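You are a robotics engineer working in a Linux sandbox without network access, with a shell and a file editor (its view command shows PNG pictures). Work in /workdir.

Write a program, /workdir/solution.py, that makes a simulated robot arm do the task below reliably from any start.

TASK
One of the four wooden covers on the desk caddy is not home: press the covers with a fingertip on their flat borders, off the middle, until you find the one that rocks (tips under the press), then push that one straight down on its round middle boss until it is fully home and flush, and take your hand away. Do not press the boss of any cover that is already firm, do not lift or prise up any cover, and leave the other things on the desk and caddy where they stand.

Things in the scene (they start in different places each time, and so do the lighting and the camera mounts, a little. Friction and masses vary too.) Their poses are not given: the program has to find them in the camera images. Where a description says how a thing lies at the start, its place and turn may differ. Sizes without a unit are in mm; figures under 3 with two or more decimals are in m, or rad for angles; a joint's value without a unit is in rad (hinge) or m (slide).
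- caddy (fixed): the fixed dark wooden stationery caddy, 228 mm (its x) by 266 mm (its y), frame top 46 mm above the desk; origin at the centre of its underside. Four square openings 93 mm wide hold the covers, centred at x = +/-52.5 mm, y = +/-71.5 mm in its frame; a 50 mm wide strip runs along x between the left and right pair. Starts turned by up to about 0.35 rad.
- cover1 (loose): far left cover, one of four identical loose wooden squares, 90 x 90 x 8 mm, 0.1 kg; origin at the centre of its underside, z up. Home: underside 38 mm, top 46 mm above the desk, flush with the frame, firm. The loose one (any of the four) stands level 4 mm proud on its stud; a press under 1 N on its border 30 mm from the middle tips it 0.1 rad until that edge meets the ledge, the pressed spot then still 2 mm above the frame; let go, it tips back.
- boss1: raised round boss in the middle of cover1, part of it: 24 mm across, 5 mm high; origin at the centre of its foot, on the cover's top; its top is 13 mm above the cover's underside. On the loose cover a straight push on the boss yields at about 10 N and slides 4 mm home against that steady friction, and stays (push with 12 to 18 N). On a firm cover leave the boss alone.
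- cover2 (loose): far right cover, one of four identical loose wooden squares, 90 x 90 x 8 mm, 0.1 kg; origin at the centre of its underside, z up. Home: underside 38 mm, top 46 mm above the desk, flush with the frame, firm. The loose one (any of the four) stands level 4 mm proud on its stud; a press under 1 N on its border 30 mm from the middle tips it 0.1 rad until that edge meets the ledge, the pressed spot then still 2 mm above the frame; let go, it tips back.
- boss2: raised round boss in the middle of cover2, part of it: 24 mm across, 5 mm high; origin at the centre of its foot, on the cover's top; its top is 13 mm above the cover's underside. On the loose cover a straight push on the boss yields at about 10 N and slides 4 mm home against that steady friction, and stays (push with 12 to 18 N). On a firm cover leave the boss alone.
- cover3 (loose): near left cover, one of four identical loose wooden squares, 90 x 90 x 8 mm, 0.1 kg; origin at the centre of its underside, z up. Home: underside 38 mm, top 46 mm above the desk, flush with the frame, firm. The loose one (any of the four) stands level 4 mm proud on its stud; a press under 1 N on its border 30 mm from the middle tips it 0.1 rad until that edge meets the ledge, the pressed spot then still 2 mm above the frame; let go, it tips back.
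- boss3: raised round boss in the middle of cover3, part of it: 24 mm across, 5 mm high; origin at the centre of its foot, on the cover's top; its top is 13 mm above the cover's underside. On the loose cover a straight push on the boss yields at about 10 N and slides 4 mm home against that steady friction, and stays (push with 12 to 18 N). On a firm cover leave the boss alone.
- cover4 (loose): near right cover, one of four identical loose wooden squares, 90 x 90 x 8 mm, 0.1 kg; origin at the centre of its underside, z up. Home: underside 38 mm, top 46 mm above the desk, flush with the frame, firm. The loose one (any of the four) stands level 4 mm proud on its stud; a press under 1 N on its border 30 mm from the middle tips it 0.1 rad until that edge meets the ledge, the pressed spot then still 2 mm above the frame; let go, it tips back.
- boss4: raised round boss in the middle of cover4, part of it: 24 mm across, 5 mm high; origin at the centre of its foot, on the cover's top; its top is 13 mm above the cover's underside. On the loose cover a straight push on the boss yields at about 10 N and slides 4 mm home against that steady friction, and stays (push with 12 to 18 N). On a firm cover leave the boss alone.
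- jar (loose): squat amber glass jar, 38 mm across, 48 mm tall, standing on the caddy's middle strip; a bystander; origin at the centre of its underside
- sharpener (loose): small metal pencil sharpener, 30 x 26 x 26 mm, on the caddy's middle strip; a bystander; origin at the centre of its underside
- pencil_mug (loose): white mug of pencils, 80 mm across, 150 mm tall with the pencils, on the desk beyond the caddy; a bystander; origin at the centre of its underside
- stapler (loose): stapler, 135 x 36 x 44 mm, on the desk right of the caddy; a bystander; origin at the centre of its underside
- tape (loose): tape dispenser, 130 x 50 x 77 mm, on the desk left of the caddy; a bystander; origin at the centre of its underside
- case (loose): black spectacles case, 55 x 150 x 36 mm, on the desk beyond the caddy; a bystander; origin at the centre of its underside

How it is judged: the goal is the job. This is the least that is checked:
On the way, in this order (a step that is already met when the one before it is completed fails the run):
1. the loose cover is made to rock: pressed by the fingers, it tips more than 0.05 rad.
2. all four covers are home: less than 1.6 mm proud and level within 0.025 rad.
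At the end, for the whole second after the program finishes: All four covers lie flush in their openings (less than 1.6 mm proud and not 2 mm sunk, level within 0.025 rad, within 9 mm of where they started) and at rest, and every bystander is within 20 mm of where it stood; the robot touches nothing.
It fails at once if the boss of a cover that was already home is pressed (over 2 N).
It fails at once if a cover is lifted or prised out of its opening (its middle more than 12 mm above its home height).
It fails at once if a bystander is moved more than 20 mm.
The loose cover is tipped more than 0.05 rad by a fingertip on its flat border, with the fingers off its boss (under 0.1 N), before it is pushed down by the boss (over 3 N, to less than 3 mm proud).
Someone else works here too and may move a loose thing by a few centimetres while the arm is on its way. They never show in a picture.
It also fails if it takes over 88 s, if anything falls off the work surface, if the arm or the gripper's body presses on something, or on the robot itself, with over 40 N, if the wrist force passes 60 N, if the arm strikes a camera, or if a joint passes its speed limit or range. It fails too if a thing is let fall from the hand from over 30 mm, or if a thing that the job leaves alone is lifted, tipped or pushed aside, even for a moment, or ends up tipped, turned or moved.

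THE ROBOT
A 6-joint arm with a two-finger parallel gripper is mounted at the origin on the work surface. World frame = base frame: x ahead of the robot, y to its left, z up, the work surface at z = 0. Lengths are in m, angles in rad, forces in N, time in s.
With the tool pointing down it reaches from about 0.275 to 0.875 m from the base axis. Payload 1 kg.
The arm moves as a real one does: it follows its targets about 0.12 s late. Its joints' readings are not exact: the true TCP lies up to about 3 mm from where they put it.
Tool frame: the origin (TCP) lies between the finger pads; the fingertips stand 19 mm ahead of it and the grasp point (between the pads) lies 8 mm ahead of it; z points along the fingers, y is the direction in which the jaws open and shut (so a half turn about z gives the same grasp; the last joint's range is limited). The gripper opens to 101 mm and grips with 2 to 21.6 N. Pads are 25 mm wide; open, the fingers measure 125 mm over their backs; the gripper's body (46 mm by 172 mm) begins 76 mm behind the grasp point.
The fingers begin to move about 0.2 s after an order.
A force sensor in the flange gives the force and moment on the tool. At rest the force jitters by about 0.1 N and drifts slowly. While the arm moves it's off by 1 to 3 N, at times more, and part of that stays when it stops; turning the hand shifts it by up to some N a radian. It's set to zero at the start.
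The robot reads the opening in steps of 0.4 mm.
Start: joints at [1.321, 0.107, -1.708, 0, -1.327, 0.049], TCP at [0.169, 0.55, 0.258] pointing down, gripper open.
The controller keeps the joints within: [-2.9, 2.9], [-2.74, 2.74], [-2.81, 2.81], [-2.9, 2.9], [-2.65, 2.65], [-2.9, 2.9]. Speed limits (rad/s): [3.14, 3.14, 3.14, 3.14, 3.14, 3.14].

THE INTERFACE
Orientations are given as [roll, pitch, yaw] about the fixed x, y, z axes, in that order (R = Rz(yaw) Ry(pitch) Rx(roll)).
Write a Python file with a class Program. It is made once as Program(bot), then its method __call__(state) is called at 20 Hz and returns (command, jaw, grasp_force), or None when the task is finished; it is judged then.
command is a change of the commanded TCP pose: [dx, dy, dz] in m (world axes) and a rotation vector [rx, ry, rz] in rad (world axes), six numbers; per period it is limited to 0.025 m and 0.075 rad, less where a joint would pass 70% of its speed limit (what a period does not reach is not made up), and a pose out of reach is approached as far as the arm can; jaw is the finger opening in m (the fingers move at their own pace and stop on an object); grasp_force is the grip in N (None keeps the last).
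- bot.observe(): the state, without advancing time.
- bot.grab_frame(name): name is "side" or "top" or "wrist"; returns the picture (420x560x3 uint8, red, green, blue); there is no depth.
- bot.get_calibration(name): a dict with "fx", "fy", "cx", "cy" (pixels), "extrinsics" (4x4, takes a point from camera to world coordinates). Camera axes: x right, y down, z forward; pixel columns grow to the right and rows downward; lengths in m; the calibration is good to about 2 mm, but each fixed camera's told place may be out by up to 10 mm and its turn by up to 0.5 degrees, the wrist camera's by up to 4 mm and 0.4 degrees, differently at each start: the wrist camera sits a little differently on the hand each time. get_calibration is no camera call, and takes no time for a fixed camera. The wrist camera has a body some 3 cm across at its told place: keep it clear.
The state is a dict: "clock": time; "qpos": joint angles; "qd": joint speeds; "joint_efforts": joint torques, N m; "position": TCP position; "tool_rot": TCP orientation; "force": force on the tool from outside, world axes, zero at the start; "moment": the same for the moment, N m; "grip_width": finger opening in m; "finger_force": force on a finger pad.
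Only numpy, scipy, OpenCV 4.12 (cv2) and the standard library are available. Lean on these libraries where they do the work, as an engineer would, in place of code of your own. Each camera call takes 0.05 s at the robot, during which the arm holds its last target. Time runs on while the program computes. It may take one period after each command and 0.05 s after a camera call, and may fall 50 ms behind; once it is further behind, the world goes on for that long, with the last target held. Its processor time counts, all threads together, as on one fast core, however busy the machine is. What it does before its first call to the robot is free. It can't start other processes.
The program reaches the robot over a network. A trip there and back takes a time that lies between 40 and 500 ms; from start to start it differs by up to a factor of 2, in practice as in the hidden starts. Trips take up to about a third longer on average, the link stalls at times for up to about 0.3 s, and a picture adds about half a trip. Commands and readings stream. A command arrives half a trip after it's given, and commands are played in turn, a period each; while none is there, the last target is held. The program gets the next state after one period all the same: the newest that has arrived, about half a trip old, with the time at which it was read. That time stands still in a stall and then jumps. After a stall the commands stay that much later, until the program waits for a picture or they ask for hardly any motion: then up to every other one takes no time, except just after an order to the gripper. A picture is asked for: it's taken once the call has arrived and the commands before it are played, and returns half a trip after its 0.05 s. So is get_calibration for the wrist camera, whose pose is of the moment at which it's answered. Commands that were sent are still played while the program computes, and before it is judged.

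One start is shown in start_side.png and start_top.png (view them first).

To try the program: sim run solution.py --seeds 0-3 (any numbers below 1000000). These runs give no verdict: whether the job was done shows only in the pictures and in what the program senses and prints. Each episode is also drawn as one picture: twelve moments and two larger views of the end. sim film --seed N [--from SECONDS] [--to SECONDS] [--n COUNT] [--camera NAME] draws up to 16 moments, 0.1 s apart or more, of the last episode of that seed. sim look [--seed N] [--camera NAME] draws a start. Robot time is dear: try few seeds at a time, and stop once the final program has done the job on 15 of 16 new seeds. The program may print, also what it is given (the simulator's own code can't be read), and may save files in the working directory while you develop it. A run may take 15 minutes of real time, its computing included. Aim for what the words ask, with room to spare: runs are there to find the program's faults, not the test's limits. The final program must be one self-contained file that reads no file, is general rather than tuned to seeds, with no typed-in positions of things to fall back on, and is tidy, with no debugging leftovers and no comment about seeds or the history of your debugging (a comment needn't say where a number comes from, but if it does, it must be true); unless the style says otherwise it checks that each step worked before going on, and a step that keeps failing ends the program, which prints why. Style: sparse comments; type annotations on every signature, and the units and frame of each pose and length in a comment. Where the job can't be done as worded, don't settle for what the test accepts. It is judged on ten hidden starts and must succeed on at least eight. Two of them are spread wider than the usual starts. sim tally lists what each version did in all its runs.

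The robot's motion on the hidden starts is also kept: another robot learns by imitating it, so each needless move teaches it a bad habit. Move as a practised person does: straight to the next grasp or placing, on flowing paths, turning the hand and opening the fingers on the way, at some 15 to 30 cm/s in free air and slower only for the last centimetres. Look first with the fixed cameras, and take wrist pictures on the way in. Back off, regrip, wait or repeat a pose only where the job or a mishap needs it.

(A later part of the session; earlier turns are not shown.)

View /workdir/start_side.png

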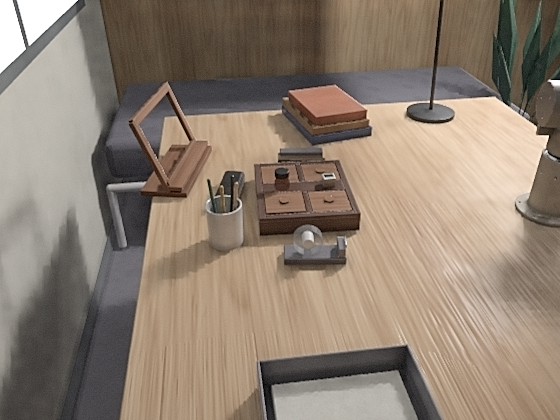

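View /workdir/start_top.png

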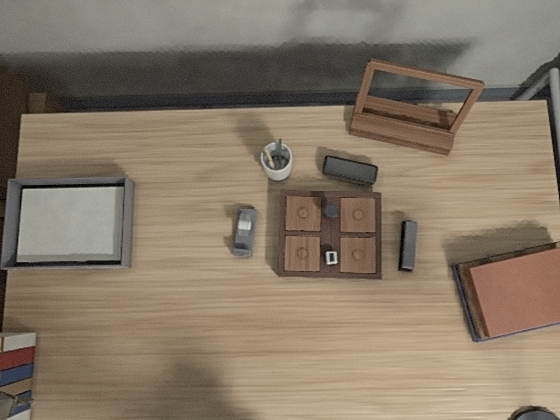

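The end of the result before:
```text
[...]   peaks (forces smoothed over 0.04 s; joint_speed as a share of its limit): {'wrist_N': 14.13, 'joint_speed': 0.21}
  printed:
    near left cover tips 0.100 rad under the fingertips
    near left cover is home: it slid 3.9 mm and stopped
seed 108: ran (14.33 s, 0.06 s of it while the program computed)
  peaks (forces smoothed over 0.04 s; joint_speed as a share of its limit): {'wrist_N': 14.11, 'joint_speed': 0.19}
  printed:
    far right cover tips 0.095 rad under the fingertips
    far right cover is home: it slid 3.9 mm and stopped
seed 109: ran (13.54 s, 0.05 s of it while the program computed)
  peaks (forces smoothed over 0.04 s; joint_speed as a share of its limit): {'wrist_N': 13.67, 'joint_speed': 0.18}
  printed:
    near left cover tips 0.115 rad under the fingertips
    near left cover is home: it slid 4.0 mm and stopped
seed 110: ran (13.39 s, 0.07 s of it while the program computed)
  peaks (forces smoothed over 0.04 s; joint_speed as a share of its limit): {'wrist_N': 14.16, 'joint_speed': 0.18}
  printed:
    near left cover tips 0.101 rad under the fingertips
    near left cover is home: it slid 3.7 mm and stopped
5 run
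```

```bash
cd /workdir; sim run solution.py --seeds 111-115 | grep -v drawn; python3 - <<'E'
import cv2,glob,numpy as np
T=[]
for s in range(100,116):
    im=cv2.imread(glob.glob(f'pics/film_*_{s}.png')[0])
    a=cv2.resize(im[70:190,60:240],(270,180),interpolation=cv2.INTER_CUBIC); b=cv2.resize(im[520:640,960:1140],(270,180),interpolation=cv2.INTER_CUBIC)
    w=cv2.resize(im[675:,:600],(540,405)); cv2.putText(w,str(s),(440,40),0,1.2,(0,255,255),2)
    T.append(np.vstack([np.hstack([a,b]),w]))
for k in (0,1): cv2.imwrite(f'm{k}.png',np.vstack([np.hstack(T[8*k:8*k+4]),np.hstack(T[8*k+4:8*k+8])]))
E
```

View /workdir/m0.png

View /workdir/m1.png

```text
seed 111: ran (14.44 s, 0.05 s of it while the program computed)
  peaks (forces smoothed over 0.04 s; joint_speed as a share of its limit): {'wrist_N': 13.71, 'joint_speed': 0.19}
  printed:
    far right cover tips 0.100 rad under the fingertips
    far right cover is home: it slid 3.8 mm and stopped
seed 112: ran (13.43 s, 0.05 s of it while the program computed)
  peaks (forces smoothed over 0.04 s; joint_speed as a share of its limit): {'wrist_N': 14.64, 'joint_speed': 0.2}
  printed:
    far right cover tips 0.105 rad under the fingertips
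    far right cover is home: it slid 3.9 mm and stopped
seed 113: ran (12.34 s, 0.05 s of it while the program computed)
  peaks (forces smoothed over 0.04 s; joint_speed as a share of its limit): {'wrist_N': 13.79, 'joint_speed': 0.21}
  printed:
    near right cover tips 0.094 rad under the fingertips
    near right cover is home: it slid 3.6 mm and stopped
seed 114: ran (12.43 s, 0.05 s of it while the program computed)
  peaks (forces smoothed over 0.04 s; joint_speed as a share of its limit): {'wrist_N': 14.46, 'joint_speed': 0.21}
  printed:
    near right cover tips 0.103 rad under the fingertips
    near right cover is home: it slid 3.6 mm and stopped
seed 115: ran (12.17 s, 0.15 s of it while the program computed)
  peaks (forces smoothed over 0.04 s; joint_speed as a share of its limit): {'wrist_N': 14.24, 'joint_speed': 0.19}
  printed:
    far left cover tips 0.098 rad under the fingertips
    far left cover is home: it slid 3.8 mm and stopped
5 run
```

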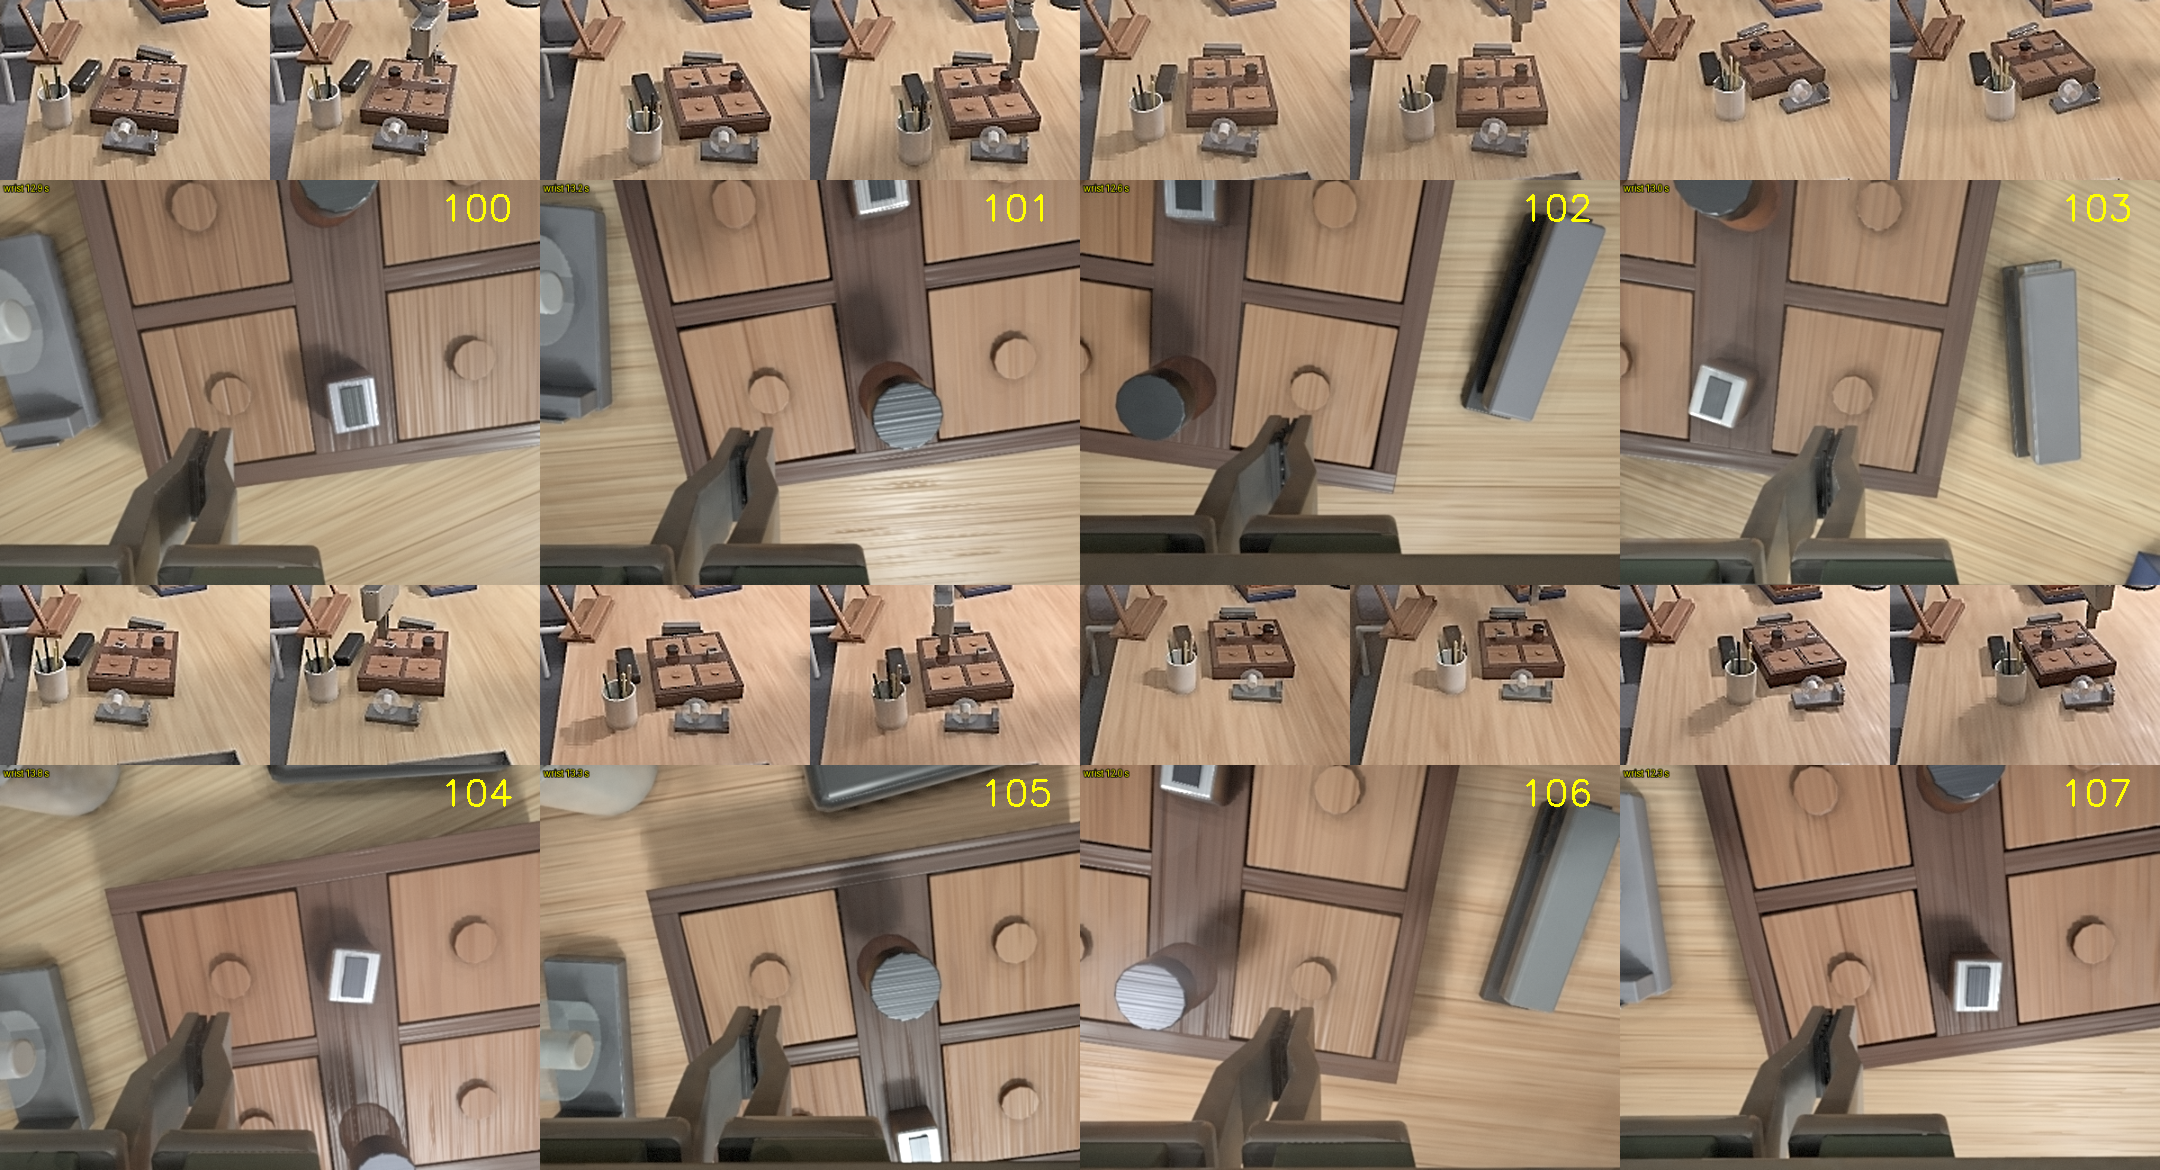

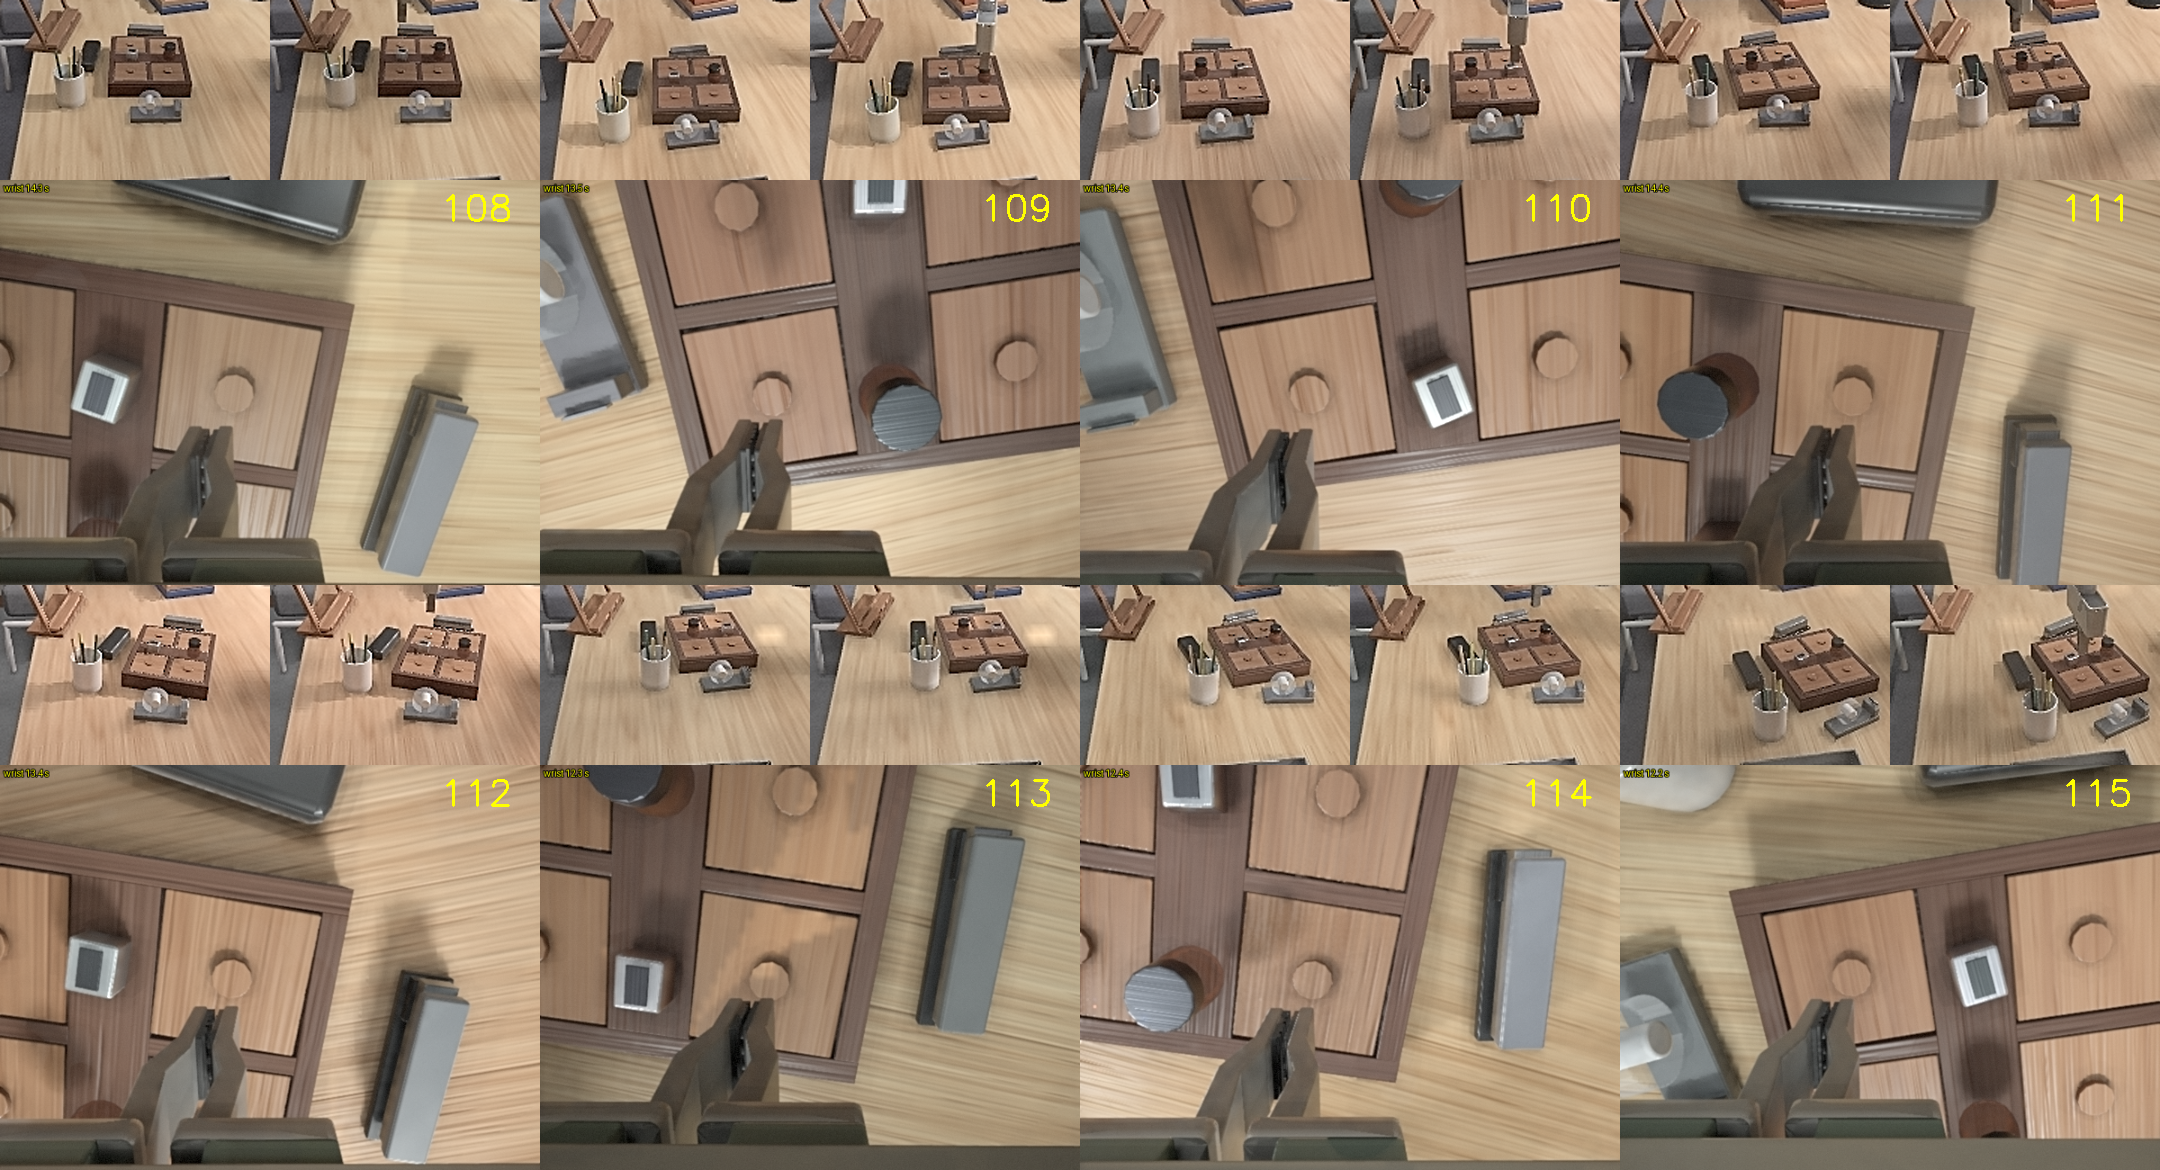

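```bash
cd /workdir; rm -rf d __pycache__ probe*.py dev*.py lib.py t.py t[2-4].py v.py v*.png m?.png; ls; sim tally | tail -8; sed -n 1,62p solution.py; grep -niE "seed|open\(|pickle" solution.py
```

```text
pics
solution.py
start_side.png
start_top.png
version 1, probe0.py: 2 runs, on seeds 0-1; peak wrist force 0 N, highest fall 0 mm, largest shift of a thing to be left alone 0 mm
version 2, probe1.py: 3 runs, on seeds 0-2; peak wrist force 1 N, highest fall 0 mm, largest shift of a thing to be left alone 0 mm
version 3, probe2.py: 2 runs, on seeds 1-2; peak wrist force 18 N, highest fall 0 mm, largest shift of a thing to be left alone 4 mm
version 4, dev.py: 4 runs, on seeds 2-5; peak wrist force 20 N, highest fall 0 mm, largest shift of a thing to be left alone 4 mm
version 5, dev2.py: 3 runs, on seeds 4-6; peak wrist force 17 N, highest fall 0 mm, largest shift of a thing to be left alone 4 mm
version 6, solution.py as it stands: 16 runs, on seeds 100-115; peak wrist force 15 N, highest fall 0 mm, largest shift of a thing to be left alone 4 mm
"""Find the caddy's rocking cover with a fingertip and push it home by its boss.

Lengths are in m, angles in rad, forces in N. "World" is the robot's base frame.
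A plate pose is [x, y, z, roll, pitch, yaw] of the middle of a top face, in the world.
"""
from collections import deque
from collections.abc import Generator
from dataclasses import dataclass
from typing import Any

import cv2
import numpy as np
from scipy.interpolate import BPoly
from scipy.ndimage import gaussian_filter1d
from scipy.optimize import least_squares
from scipy.spatial.transform import Rotation

Array = np.ndarray
Motion = Generator[Array, None, Any]

# Caddy frame, m.
CADDY_HALF = np.array([0.114, 0.133])
CENTRES = np.array([[0.0525, 0.0715], [0.0525, -0.0715], [-0.0525, 0.0715], [-0.0525, -0.0715]])
NAMES = ("far left", "far right", "near left", "near right")
COVER_HALF = 0.045
PROUD = 0.004
FULL_TILT = 0.1  # rad, of the loose cover pressed on its border
VIEW_SPOT = np.array([0.0, 0.035])
BORDER_SPOT = np.array([-0.02, 0.031])  # from a cover's middle; y points away from the strip
PRESS_TURN = 0.15  # rad about world z; keeps the pressed cover's near edge in the wrist picture

# World z, m: the caddy's top, then heights of the fingertips.
TOP_Z = 0.046
VIEW_Z = 0.19
HOVER_Z = 0.055
FREE_Z = 0.06
CLEAR_Z = 0.13

TIP_AHEAD = 0.019  # m, fingertips along tool z
JAW = 0.001  # m, the two fingers together make one fingertip
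GRIP = 15.0
# Wrist picture, pixels: the region that the shut fingers may hide.
FINGER_REGION = np.array([[178, 235], [250, 235], [260, 340], [360, 340], [360, 385], [560, 385],
                          [560, 420], [0, 420], [0, 340], [103, 340], [122, 298]], np.float32)

PERIOD = 0.05  # s
SPEED = 0.28  # m/s
ACCELERATION = 0.7  # m/s^2
TOUCH_SPEED = 0.012  # m/s
SIDE_YIELD = 0.0005  # m/s per N
TOUCH_FORCE = 3.5
PUSH_FORCE = 12.0
PUSH_LIMIT = 16.0
ROCK_ANGLE = 0.05
HOME_TRAVEL = 0.0033  # m, world z


class StepFailed(Exception):
    """A step did not work and the job cannot go on."""


@dataclass
```

```bash
cd /workdir; cp solution.py chk.py; cat >> chk.py <<'E'

class Program(Program):
    def run(self):
        home=self.target.copy(); y0=self.yaw()
        t0=self.bot.grab_frame('top')
        caddy,order=yield from self.survey(self.find_caddy())
        yield from self.hold(10); a=self.bot.grab_frame('wrist'); p,y=self.target.copy(),self.yaw()
        k=yield from self.find_rocking_cover(caddy,order)
        yield from self.push_home(caddy,k); yield from self.withdraw()
        yield from self.glide([p],y); yield from self.hold(15); b=self.bot.grab_frame('wrist')
        yield from self.glide([home],y0); yield from self.hold(10); t1=self.bot.grab_frame('top')
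        g=lambda i:cv2.cvtColor(i,cv2.COLOR_RGB2GRAY).astype(np.float32)
        np.savez('/workdir/chk.npz',a=a,b=b,t0=t0,t1=t1)
E
sim run chk.py --seeds 101 | grep -v drawn; sim tally | tail -1; python3 - <<'E'
import numpy as np,cv2
d=np.load('chk.npz'); g=lambda i:cv2.cvtColor(i,cv2.COLOR_RGB2GRAY)
a,b=g(d['a']),g(d['b']); m=np.zeros_like(a); m[:230]=1
_,H=cv2.findTransformECC(a,b,np.eye(3,dtype=np.float32),cv2.MOTION_HOMOGRAPHY,(3,100,1e-6),m,5)
b=cv2.warpPerspective(b,H,(560,420),flags=cv2.WARP_INVERSE_MAP|1)
o=lambda a,b:np.dstack([b,b,a])
cv2.imwrite('v.png',np.hstack([cv2.resize(o(a,b),None,fx=2,fy=2),cv2.resize(o(g(d['t0']),g(d['t1']))[110:320,160:440],None,fx=4,fy=4)]))
E
```

View /workdir/v.png

```text
seed 101: ran (19.9 s, 0.06 s of it while the program computed)
  peaks (forces smoothed over 0.04 s; joint_speed as a share of its limit): {'wrist_N': 14.57, 'joint_speed': 0.18}
  printed:
    near left cover tips 0.089 rad under the fingertips
    near left cover is home: it slid 3.7 mm and stopped
1 run
version 7, chk.py: 1 runs, on seeds 101; peak wrist force 15 N, highest fall 0 mm, largest shift of a thing to be left alone 4 mm
```

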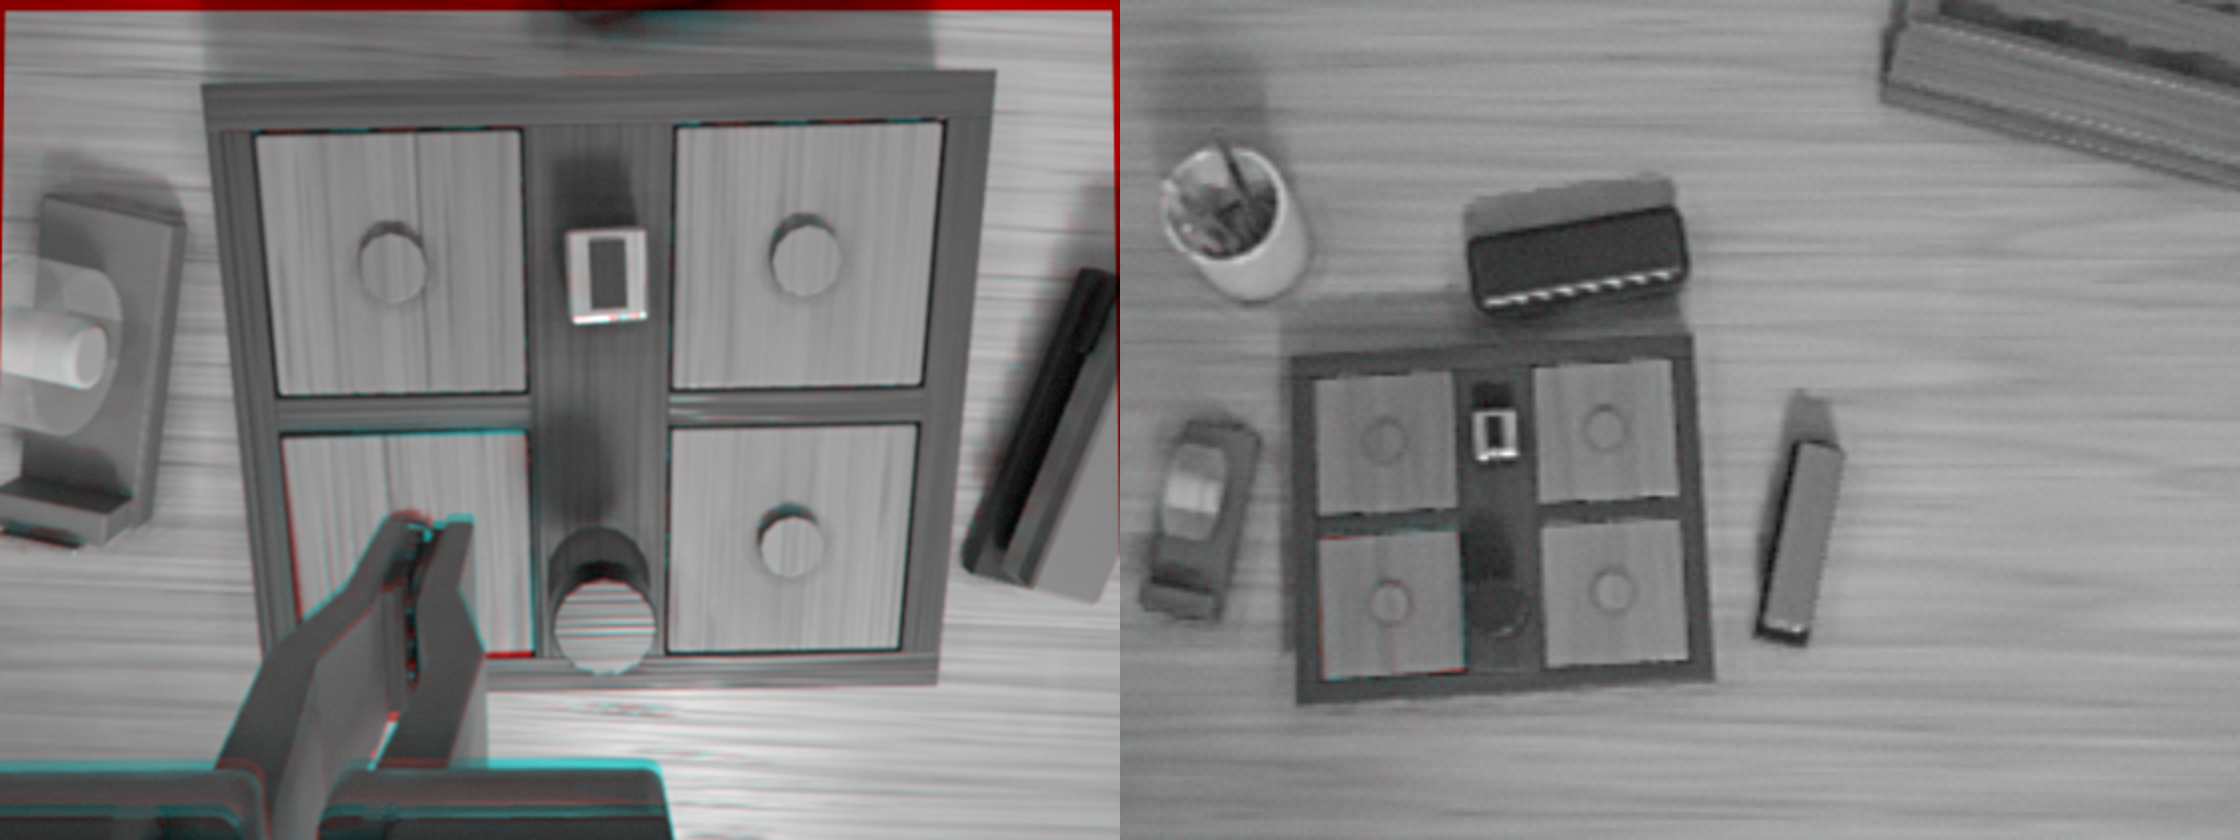

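```bash
cd /workdir; rm -f chk.py chk.npz v.png; ls; sim tally | grep "as it stands"
```

```text
pics
solution.py
start_side.png
start_top.png
version 6, solution.py as it stands: 16 runs, on seeds 100-115; peak wrist force 15 N, highest fall 0 mm, largest shift of a thing to be left alone 4 mm
```

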